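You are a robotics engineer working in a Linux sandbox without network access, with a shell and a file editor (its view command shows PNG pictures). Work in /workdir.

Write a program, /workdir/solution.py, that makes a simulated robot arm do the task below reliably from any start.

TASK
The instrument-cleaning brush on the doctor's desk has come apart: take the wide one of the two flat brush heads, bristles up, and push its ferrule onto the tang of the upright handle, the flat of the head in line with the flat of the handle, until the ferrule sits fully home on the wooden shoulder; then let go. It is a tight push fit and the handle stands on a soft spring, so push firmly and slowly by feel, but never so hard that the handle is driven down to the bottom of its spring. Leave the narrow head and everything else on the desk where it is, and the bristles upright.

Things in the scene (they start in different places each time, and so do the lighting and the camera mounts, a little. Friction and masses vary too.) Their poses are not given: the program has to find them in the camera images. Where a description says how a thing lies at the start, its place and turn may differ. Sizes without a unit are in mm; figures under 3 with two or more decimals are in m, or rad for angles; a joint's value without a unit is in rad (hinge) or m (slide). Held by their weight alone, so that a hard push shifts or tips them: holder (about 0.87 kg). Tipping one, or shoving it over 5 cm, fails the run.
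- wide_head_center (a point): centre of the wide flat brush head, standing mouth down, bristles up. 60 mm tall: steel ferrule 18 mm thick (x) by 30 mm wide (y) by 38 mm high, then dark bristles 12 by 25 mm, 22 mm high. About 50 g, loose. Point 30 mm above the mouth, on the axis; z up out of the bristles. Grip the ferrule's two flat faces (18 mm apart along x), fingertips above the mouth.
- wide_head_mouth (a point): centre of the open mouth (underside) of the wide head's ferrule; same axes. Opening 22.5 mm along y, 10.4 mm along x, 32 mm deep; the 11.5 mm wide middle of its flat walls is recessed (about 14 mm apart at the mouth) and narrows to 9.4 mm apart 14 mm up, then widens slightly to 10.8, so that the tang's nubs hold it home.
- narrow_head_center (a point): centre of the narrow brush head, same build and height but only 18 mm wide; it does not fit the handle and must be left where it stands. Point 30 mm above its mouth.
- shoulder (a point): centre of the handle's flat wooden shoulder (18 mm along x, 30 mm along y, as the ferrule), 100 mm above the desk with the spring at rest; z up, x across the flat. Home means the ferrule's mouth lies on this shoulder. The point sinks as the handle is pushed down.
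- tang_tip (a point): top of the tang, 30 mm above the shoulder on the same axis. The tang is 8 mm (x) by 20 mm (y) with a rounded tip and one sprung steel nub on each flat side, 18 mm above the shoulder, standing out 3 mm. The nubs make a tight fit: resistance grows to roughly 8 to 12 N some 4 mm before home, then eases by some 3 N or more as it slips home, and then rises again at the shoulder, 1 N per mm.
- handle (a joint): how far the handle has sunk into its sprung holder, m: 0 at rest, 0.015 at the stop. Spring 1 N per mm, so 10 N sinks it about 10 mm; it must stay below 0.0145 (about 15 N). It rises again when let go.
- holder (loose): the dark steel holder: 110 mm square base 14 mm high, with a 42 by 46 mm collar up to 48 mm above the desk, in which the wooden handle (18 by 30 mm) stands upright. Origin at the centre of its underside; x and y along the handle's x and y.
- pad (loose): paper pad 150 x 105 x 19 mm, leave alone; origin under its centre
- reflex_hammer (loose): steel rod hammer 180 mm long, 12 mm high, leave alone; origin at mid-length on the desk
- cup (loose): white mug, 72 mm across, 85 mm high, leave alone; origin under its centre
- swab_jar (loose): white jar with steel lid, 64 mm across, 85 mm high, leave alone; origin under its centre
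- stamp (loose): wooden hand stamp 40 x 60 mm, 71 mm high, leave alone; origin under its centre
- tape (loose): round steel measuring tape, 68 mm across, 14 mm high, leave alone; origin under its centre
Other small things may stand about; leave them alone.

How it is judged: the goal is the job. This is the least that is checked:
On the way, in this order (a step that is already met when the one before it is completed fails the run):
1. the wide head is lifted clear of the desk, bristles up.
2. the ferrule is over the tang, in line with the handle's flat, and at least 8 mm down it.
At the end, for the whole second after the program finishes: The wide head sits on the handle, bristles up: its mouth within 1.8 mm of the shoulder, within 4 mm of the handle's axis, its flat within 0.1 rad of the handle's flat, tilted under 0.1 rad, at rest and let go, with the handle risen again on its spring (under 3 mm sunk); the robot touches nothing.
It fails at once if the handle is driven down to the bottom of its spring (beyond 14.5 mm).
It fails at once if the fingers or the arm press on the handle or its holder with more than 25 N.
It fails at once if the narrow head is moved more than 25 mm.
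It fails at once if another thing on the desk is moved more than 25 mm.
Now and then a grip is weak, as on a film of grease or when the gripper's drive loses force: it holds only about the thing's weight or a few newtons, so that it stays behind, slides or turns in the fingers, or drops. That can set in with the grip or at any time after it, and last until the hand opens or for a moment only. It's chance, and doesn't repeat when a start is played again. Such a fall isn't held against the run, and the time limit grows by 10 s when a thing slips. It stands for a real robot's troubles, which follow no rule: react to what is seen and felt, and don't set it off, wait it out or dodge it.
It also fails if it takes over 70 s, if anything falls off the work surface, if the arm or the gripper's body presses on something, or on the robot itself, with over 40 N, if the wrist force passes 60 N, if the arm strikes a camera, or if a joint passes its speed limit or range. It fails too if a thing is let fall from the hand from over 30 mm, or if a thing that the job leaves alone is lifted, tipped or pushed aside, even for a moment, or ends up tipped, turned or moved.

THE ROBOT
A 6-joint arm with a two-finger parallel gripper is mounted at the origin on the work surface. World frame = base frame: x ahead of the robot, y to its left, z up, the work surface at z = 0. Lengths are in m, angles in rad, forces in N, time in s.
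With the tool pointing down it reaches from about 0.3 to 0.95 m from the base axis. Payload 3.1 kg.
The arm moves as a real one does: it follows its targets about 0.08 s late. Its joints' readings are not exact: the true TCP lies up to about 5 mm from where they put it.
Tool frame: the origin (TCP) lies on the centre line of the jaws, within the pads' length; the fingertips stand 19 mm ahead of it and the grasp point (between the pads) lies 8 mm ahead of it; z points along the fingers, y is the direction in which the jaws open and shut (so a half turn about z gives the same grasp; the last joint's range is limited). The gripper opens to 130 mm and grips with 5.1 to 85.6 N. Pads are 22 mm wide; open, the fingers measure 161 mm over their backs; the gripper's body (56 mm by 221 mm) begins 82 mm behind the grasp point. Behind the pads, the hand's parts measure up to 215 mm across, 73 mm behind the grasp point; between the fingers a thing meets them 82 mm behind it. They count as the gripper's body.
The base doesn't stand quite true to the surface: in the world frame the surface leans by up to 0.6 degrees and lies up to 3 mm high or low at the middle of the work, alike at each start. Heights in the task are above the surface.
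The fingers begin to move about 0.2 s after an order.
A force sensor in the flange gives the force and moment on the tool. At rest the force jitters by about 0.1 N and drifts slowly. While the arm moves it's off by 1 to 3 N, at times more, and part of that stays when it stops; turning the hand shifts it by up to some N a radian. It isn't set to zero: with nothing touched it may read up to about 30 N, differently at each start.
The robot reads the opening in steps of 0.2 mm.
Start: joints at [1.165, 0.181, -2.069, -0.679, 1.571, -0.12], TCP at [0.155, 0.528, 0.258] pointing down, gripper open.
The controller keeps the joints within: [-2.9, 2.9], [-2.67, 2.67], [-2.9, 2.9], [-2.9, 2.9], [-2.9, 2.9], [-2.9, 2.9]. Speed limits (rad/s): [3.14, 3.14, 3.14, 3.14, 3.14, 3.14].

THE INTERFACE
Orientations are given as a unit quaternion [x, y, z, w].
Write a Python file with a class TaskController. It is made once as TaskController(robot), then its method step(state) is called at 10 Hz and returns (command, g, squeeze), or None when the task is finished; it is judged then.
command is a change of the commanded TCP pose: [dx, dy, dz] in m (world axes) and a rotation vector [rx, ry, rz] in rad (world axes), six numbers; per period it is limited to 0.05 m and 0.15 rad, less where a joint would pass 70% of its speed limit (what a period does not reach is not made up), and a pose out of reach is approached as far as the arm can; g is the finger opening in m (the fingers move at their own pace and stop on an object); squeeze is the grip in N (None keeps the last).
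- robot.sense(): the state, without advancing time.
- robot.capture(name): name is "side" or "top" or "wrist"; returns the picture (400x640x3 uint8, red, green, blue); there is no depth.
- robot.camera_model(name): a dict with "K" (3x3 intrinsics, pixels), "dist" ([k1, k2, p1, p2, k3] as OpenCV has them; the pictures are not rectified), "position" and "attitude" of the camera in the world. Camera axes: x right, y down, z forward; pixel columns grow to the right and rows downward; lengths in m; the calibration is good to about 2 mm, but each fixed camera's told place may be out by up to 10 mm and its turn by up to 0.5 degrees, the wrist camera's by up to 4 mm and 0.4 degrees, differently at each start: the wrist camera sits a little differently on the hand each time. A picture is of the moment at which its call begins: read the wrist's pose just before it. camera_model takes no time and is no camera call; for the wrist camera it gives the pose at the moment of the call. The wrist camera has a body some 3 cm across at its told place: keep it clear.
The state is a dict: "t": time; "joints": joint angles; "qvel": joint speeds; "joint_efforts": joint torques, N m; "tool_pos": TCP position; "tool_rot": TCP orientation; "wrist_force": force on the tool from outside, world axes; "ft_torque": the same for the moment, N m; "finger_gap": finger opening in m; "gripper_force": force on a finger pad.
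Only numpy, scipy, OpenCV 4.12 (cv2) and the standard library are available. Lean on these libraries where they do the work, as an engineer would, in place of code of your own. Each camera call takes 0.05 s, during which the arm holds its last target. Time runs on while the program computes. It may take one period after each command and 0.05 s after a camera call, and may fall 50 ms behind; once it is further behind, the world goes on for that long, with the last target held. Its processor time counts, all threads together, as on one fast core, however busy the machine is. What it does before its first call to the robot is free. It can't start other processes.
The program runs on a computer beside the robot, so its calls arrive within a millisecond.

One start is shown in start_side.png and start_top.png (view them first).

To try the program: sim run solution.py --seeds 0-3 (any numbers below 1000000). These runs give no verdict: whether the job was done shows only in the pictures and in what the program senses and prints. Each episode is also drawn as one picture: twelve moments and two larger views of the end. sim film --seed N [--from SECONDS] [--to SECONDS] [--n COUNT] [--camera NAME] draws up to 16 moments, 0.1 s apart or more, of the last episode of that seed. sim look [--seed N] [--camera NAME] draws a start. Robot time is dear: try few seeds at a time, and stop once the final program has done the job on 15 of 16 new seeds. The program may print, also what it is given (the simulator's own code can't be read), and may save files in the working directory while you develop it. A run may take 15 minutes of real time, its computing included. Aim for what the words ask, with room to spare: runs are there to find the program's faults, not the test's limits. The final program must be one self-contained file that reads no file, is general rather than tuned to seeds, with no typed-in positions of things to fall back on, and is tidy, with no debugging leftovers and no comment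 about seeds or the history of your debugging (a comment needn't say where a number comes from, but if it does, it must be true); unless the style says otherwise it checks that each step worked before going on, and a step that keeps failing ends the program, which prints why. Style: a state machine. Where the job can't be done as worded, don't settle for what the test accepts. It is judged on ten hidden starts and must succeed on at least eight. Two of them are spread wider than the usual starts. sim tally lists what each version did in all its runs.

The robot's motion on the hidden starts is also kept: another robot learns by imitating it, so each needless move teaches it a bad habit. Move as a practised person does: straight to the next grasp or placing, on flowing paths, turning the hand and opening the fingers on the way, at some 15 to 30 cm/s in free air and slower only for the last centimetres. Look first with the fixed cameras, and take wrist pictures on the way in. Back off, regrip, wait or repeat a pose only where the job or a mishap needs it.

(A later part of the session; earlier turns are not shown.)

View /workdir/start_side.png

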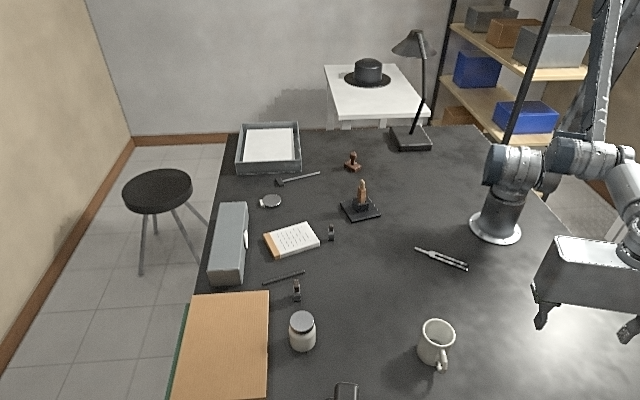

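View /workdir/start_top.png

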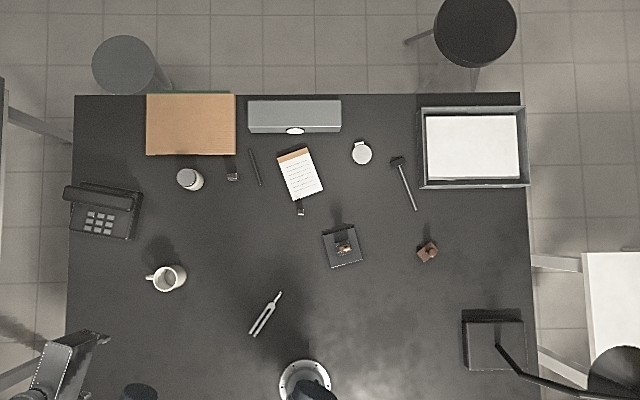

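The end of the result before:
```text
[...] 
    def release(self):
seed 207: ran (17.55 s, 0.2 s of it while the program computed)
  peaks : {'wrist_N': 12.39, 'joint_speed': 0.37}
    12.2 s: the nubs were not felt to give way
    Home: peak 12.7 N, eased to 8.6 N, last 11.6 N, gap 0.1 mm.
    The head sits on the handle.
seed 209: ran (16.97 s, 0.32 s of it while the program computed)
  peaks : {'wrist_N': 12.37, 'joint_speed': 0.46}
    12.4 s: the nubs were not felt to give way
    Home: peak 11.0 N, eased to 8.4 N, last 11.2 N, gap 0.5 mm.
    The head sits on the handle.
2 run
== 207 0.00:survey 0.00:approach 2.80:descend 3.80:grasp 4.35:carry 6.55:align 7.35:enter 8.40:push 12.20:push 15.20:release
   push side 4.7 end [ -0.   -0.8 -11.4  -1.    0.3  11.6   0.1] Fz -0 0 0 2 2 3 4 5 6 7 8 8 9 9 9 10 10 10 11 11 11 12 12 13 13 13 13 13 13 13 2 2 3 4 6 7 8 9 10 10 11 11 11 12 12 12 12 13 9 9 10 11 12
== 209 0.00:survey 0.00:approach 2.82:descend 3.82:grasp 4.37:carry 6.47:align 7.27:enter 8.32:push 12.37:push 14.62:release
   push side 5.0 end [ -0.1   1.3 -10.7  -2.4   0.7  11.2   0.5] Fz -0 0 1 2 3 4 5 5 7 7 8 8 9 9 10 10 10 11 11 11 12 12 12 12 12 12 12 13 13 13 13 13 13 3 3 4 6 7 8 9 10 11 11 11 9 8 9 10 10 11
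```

```bash
cd /workdir && sim run solution.py --seeds 300-307 | grep -v "drawn\|printed" | sed 's/(forces smoothed.*limit)//'
```

```text
seed 300: ran (20.97 s, 0.28 s of it while the program computed)
  peaks : {'wrist_N': 12.23, 'joint_speed': 0.46}
    9.2 s: the head slipped in the push
    13.4 s: the head slipped in the push
    Home: peak 13.5 N, eased earlier, last 13.2 N, gap 6.0 mm.
    The head sits on the handle.
seed 301: ran (13.14 s, 0.24 s of it while the program computed)
  peaks : {'wrist_N': 9.4, 'joint_speed': 0.32}
    Home: peak 9.1 N, eased to 6.3 N, last 9.5 N, gap 0.1 mm.
    The head sits on the handle.
seed 302: ran (14.24 s, 0.29 s of it while the program computed)
  peaks : {'wrist_N': 11.39, 'joint_speed': 0.32}
    Home: peak 11.7 N, eased to 7.9 N, last 10.9 N, gap 1.0 mm.
    The head sits on the handle.
seed 303: ran (12.78 s, 0.28 s of it while the program computed)
  peaks : {'wrist_N': 9.39, 'joint_speed': 0.51}
    Home: peak 9.6 N, eased to 6.2 N, last 8.9 N, gap 0.8 mm.
    The head sits on the handle.
seed 304: ran (13.48 s, 0.28 s of it while the program computed)
  peaks : {'wrist_N': 10.11, 'joint_speed': 0.5}
    Home: peak 10.0 N, eased to 7.5 N, last 10.3 N, gap 0.9 mm.
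    The head sits on the handle.
seed 305: ran (13.09 s, 0.29 s of it while the program computed)
  peaks : {'wrist_N': 9.61, 'joint_speed': 0.27}
    Home: peak 8.6 N, eased to 6.0 N, last 9.2 N, gap 0.3 mm.
    The head sits on the handle.
seed 306: ran (14.39 s, 0.29 s of it while the program computed)
  peaks : {'wrist_N': 12.22, 'joint_speed': 0.47}
    Home: peak 12.1 N, eased to 9.5 N, last 12.0 N, gap 0.4 mm.
    The head sits on the handle.
seed 307: ran (14.17 s, 0.28 s of it while the program computed)
  peaks : {'wrist_N': 12.1, 'joint_speed': 0.3}
    Home: peak 12.8 N, eased to 7.8 N, last 11.0 N, gap 0.7 mm.
    The head sits on the handle.
8 run
```

```bash
cd /workdir && sim film --seed 300 --from 8.2 --to 18.7 --n 16 --camera wrist; python3 -c "
import cv2,glob,numpy as np
ims=[cv2.resize(cv2.imread(sorted(glob.glob(f'pics/film_*_{s}.png'))[-1])[830:1000,265:370],None,fx=4,fy=4,interpolation=cv2.INTER_CUBIC) for s in range(300,308)]
cv2.imwrite('cmp.png',np.vstack([np.hstack(ims[:4]),np.hstack(ims[4:])]))"; cp $(ls -t pics/part_*_300.png | head -1) p300.png
```

View /workdir/p300.png

View /workdir/cmp.png

```text
picture: /workdir/pics/part_3_300.png
```

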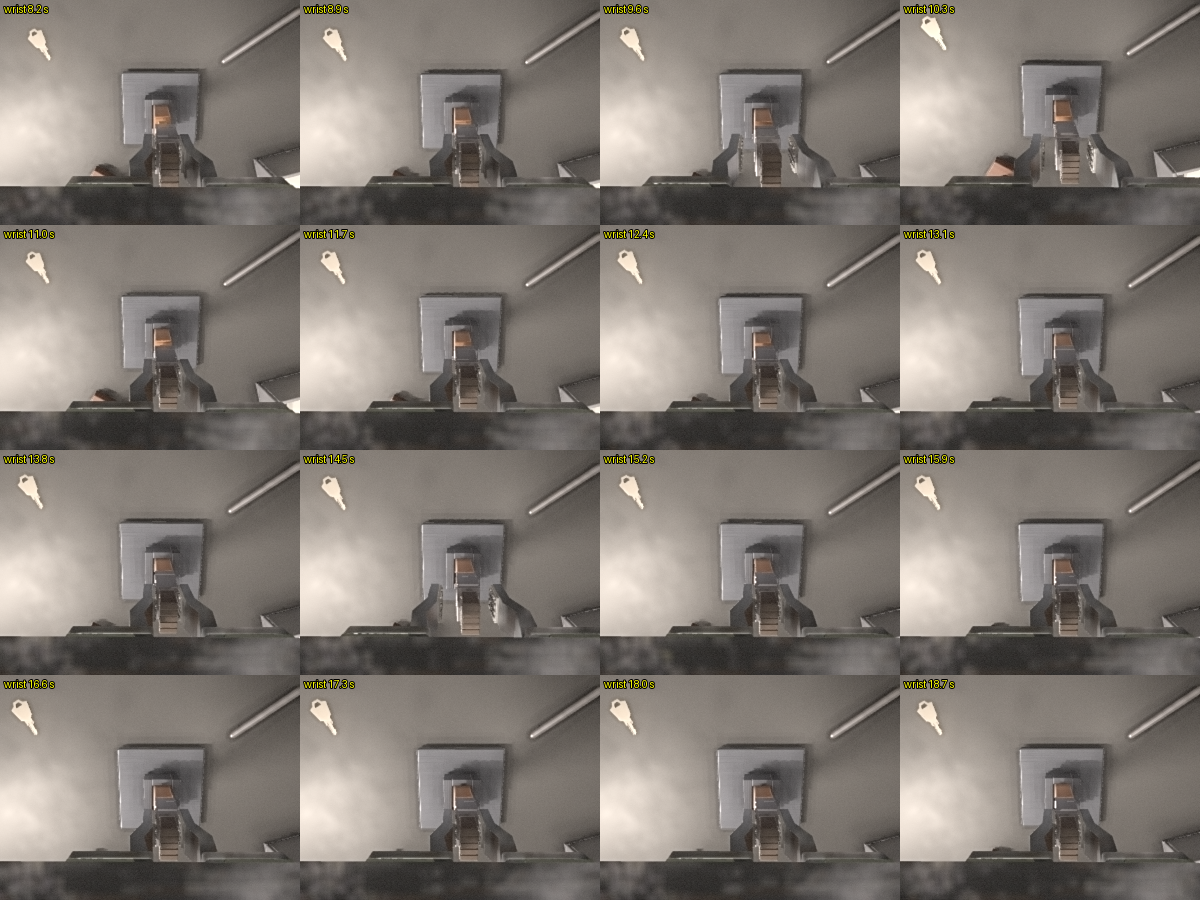

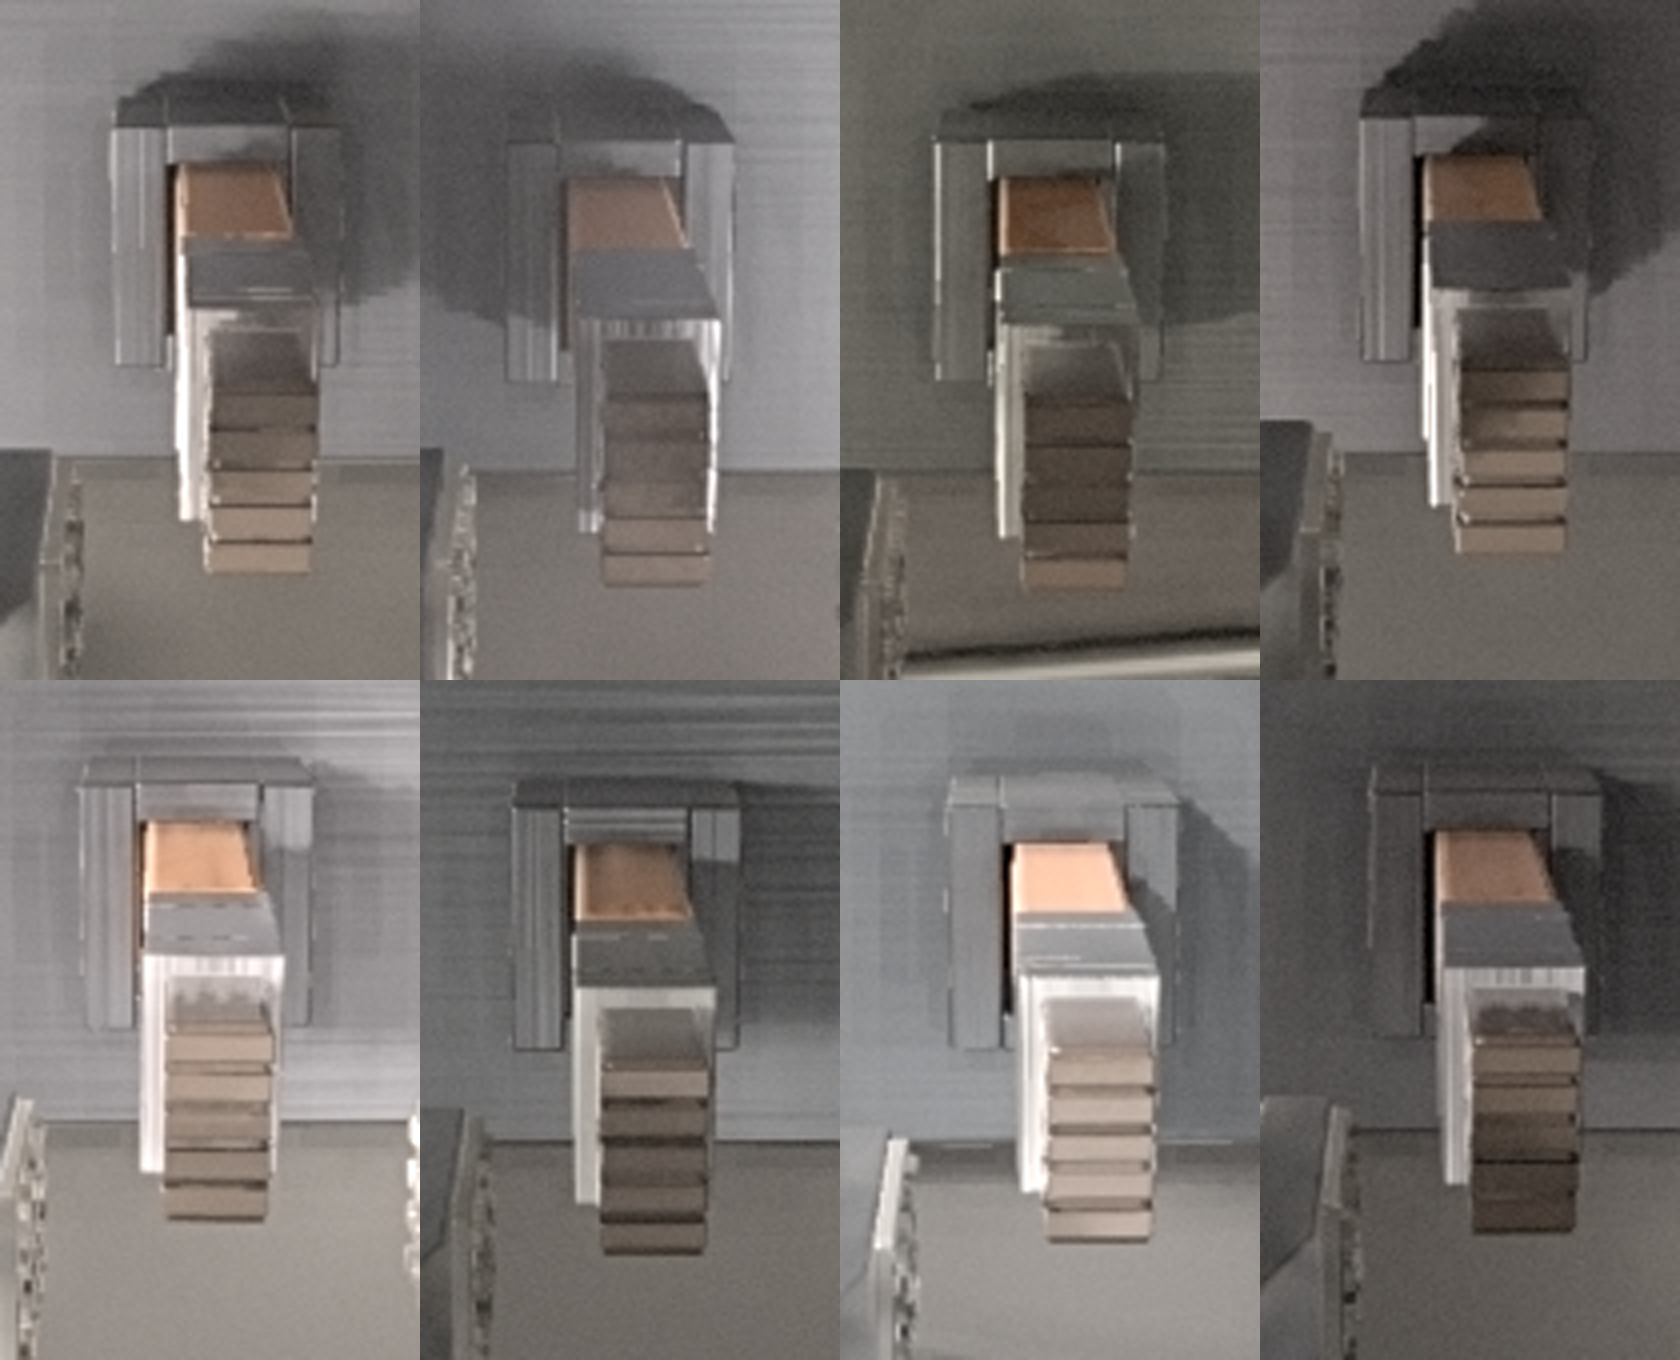

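```bash
cd /workdir && sim run solution.py --seeds 308-315 | grep -v "drawn\|printed" | sed 's/(forces smoothed.*limit)//'; python3 -c "
import cv2,glob,numpy as np
ims=[cv2.resize(cv2.imread(sorted(glob.glob(f'pics/film_*_{s}.png'))[-1])[830:1000,265:370],None,fx=4,fy=4,interpolation=cv2.INTER_CUBIC) for s in range(308,316)]
cv2.imwrite('cmp.png',np.vstack([np.hstack(ims[:4]),np.hstack(ims[4:])]))"; sim tally | tail -9; grep -n -i "seed\|debug\|dbg\|open(\|TODO" solution.py; python3 -m pyflakes solution.py 2>&1 | head
```

View /workdir/cmp.png

```text
seed 308: ran (13.85 s, 0.3 s of it while the program computed)
  peaks : {'wrist_N': 11.0, 'joint_speed': 0.51}
    Home: peak 11.4 N, eased to 7.5 N, last 10.6 N, gap 1.1 mm.
    The head sits on the handle.
seed 309: ran (14.29 s, 0.29 s of it while the program computed)
  peaks : {'wrist_N': 12.33, 'joint_speed': 0.45}
    Home: peak 12.6 N, eased to 9.1 N, last 11.6 N, gap 0.4 mm.
    The head sits on the handle.
seed 310: ran (13.54 s, 0.29 s of it while the program computed)
  peaks : {'wrist_N': 11.58, 'joint_speed': 0.32}
    Home: peak 11.2 N, eased to 8.4 N, last 10.9 N, gap -0.2 mm.
    The head sits on the handle.
seed 311: ran (13.07 s, 0.28 s of it while the program computed)
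  peaks : {'wrist_N': 9.95, 'joint_speed': 0.39}
    Home: peak 9.4 N, eased to 5.9 N, last 9.3 N, gap -0.6 mm.
    The head sits on the handle.
seed 312: ran (13.03 s, 0.23 s of it while the program computed)
  peaks : {'wrist_N': 9.66, 'joint_speed': 0.32}
    Home: peak 9.4 N, eased to 6.0 N, last 8.8 N, gap 0.6 mm.
    The head sits on the handle.
seed 313: ran (13.34 s, 0.29 s of it while the program computed)
  peaks : {'wrist_N': 10.78, 'joint_speed': 0.35}
    Home: peak 9.7 N, eased to 7.6 N, last 10.4 N, gap -0.7 mm.
    The head sits on the handle.
seed 314: ran (9.53 s, 0.28 s of it while the program computed)
  peaks : {'wrist_N': 3.84, 'joint_speed': 0.41}
    6.3 s: the wrist camera does not see the handle
    6.7 s: the wrist camera does not see the handle
    7.0 s: the wrist camera does not see the handle
    7.4 s: the wrist camera does not see the handle
    Giving up in state 'align': the wrist camera does not see the handle, 4 times.
seed 315: ran (14.64 s, 0.29 s of it while the program computed)
  peaks : {'wrist_N': 13.16, 'joint_speed': 0.26}
    Home: peak 12.9 N, eased to 9.6 N, last 12.2 N, gap 0.3 mm.
    The head sits on the handle.
8 run
version 20, dev.py: 1 runs, on seeds 15; peak wrist force 14 N, highest fall 5 mm, largest shift of a thing to be left alone 0 mm
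version 21, dev.py: 2 runs, on seeds 18-19; peak wrist force 11 N, highest fall 13 mm, largest shift of a thing to be left alone 0 mm
version 22, solution.py: 10 runs, on seeds 100-109; peak wrist force 12 N, highest fall 0 mm, largest shift of a thing to be left alone 0 mm
version 23, dev.py: 1 runs, on seeds 107; peak wrist force 12 N, highest fall 0 mm, largest shift of a thing to be left alone 0 mm
version 24, dev.py: 2 runs, on seeds 106-107; peak wrist force 13 N, highest fall 0 mm, largest shift of a thing to be left alone 0 mm
version 25, solution.py: 16 runs, on seeds 200-215; peak wrist force 13 N, highest fall 0 mm, largest shift of a thing to be left alone 0 mm
version 26, dev.py: 3 runs, on seeds 200,207,209; peak wrist force 13 N, highest fall 0 mm, largest shift of a thing to be left alone 0 mm
version 27, dev.py: 2 runs, on seeds 207,209; peak wrist force 12 N, highest fall 0 mm, largest shift of a thing to be left alone 0 mm
version 28, solution.py as it stands: 16 runs, on seeds 300-315; peak wrist force 13 N, highest fall 0 mm, largest shift of a thing to be left alone 0 mm
```

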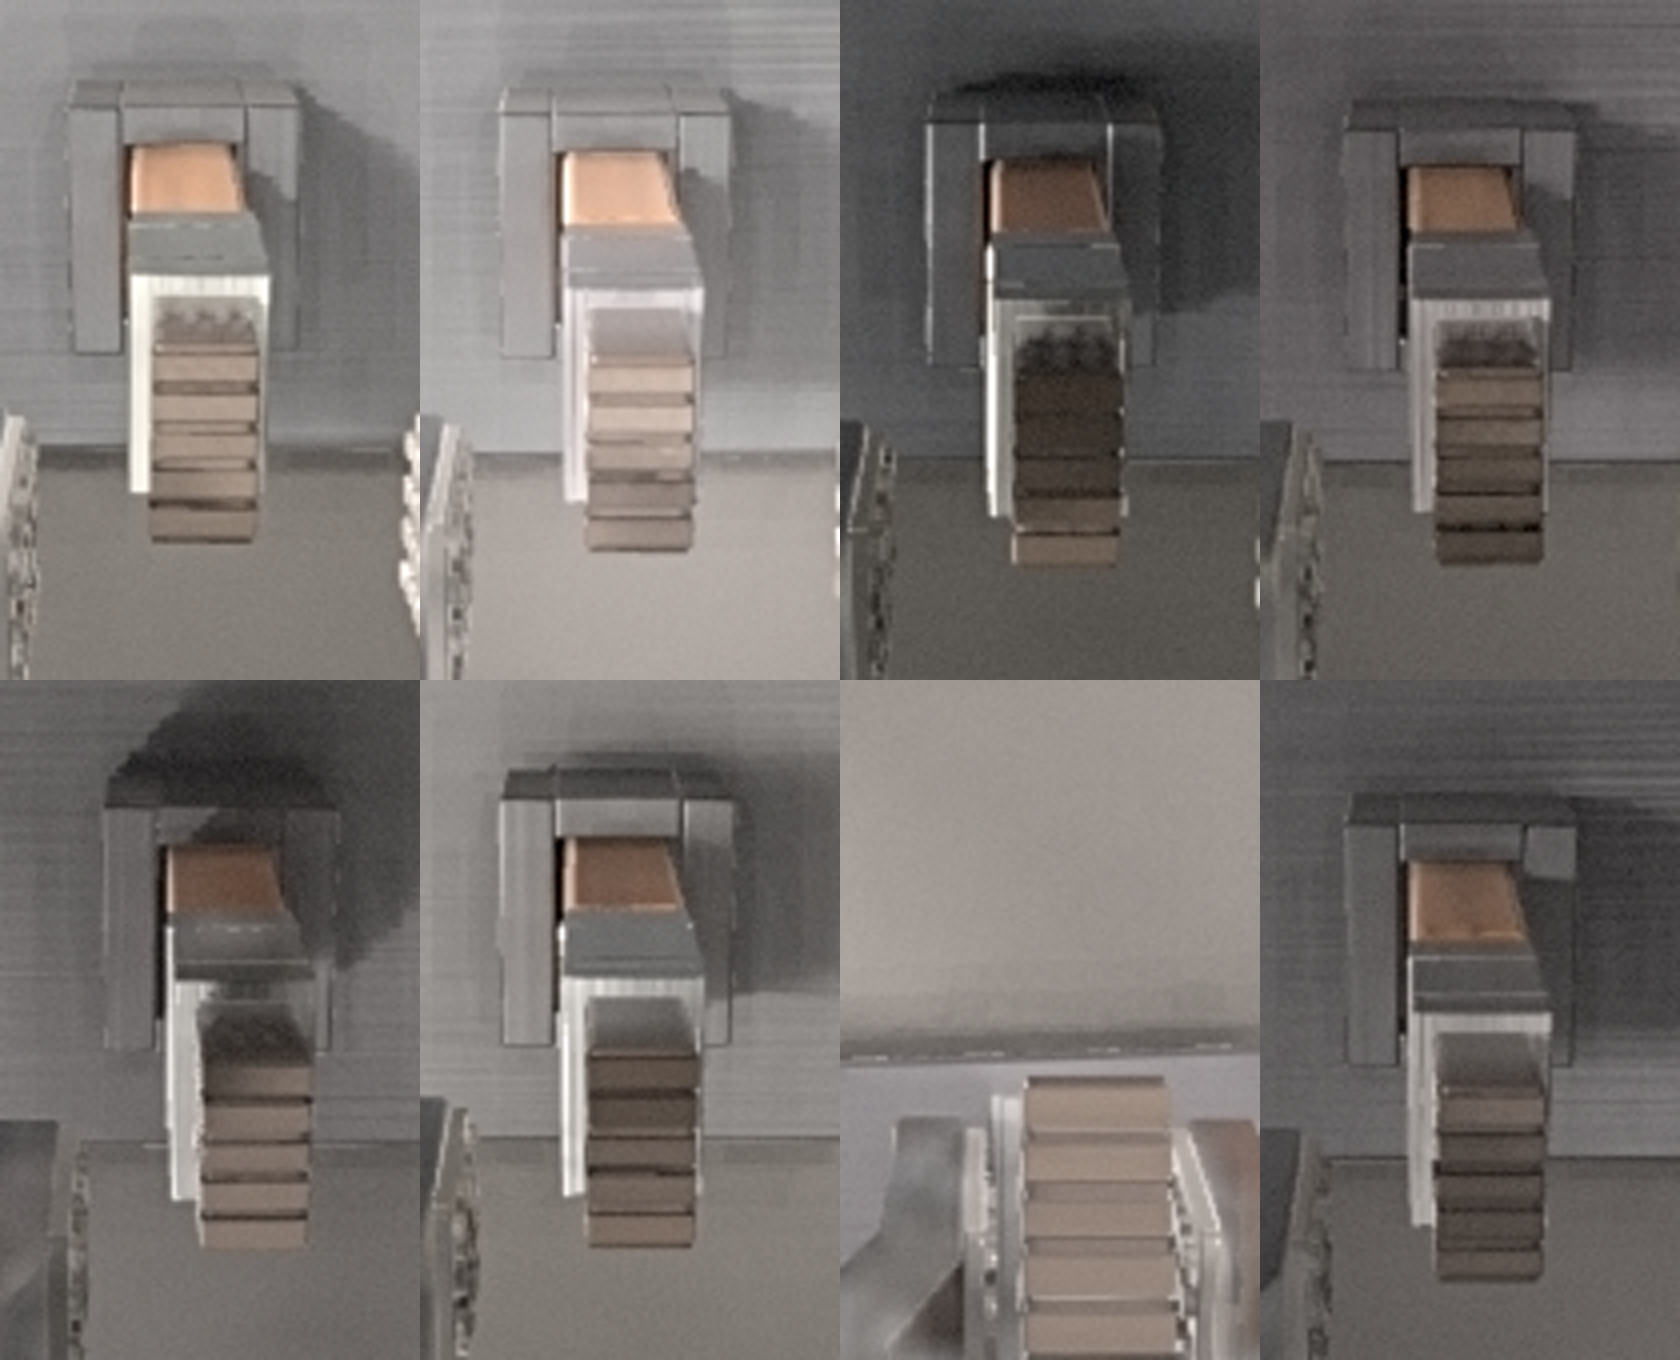

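```bash
cd /workdir && cp $(ls -t pics/film_*_314.png | head -1) f314.png; sim film --seed 314 --from 4.2 --to 7.5 --n 12 --camera wrist; cp $(ls -t pics/part_*_314.png | head -1) p314.png
```

View /workdir/f314.png

View /workdir/p314.png

```text
picture: /workdir/pics/part_4_314.png
```

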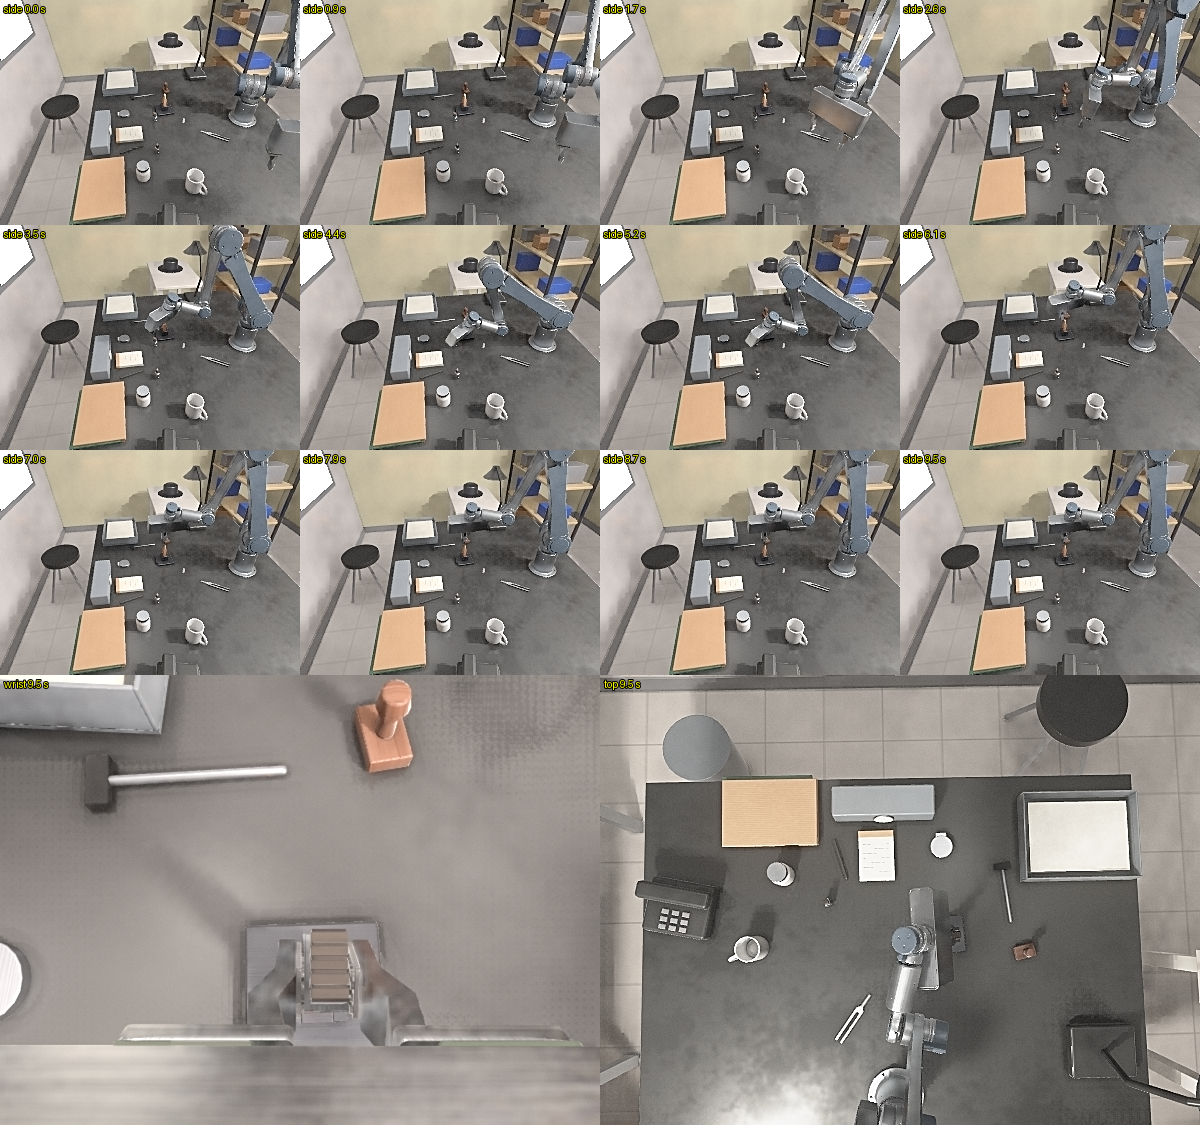

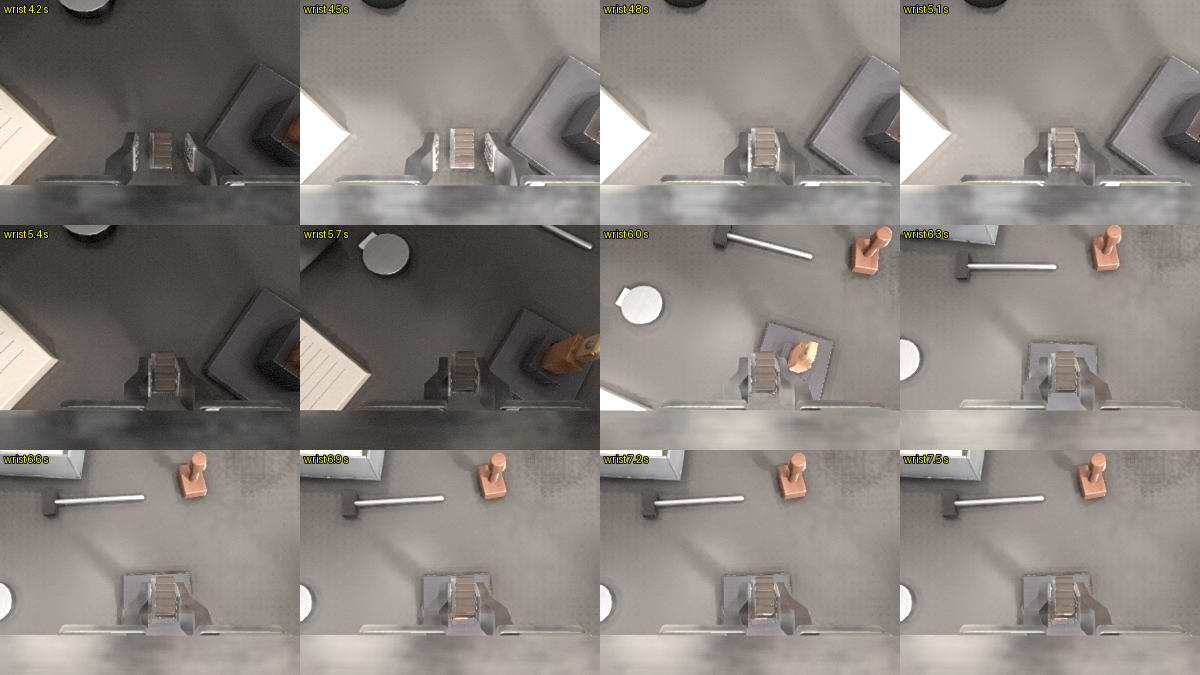

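```bash
cd /workdir && ls data/s0*.pkl | wc -l; python3 - <<'P'
import pickle,glob,numpy as np, solution as S
f=sorted(glob.glob('data/s0*.pkl')); d=pickle.load(open(f[0],'rb'))
print(type(d), d.keys() if isinstance(d,dict) else len(d))
for k,v in (d.items() if isinstance(d,dict) else enumerate(d)): print(k,type(v), [type(x) for x in v] if isinstance(v,(tuple,list)) else (list(v.keys()) if isinstance(v,dict) else ''))
P
```

```text
72
<class 'dict'> dict_keys(['st', 'side', 'top'])
st <class 'dict'> ['t', 'joints', 'qvel', 'joint_efforts', 'tool_pos', 'tool_rot', 'wrist_force', 'ft_torque', 'gripper_force', 'finger_gap']
side <class 'tuple'> [<class 'dict'>, <class 'numpy.ndarray'>]
top <class 'tuple'> [<class 'dict'>, <class 'numpy.ndarray'>]
```

```bash
cd /workdir && python3 - <<'P'
import pickle,glob,numpy as np, solution as S
n=0; out=[]
for f in sorted(glob.glob('data/s0*.pkl')):
    d=pickle.load(open(f,'rb'))
    desk=S.Survey(*[S.View(d[k][1],d[k][0]) for k in('side','top')])
    c=S.TaskController(None); c.state=d['st']; c.tool=S.Pose.from_quat(d['st']['tool_pos'],d['st']['tool_rot']); c.motion=S.Motion(c.tool)
    _,c.handle=desk.handle(); hs=desk.heads(c.handle); c.crockery=desk.crockery(); c.bystanders=hs[1:2]; c.head=hs[0]
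    ok=c.plan_grip(); n+=1
    pitch=S.tool_coords(c.head@c.grip.head.inv())[4] if ok else None
    if not ok or abs(pitch)>.01: out.append((f,pitch,np.linalg.norm((c.head.p-c.handle.p)[:2]).round(3)))
print(n,out)
P
rm -f solution_16of16.bak src_low.py run_low.sh; sim tally | tail -1
```

```text
72 [('data/s005.pkl', np.float64(0.5), np.float64(0.113)), ('data/s059.pkl', None, np.float64(0.128))]
version 28, solution.py as it stands: 16 runs, on seeds 300-315; peak wrist force 13 N, highest fall 0 mm, largest shift of a thing to be left alone 0 mm
```

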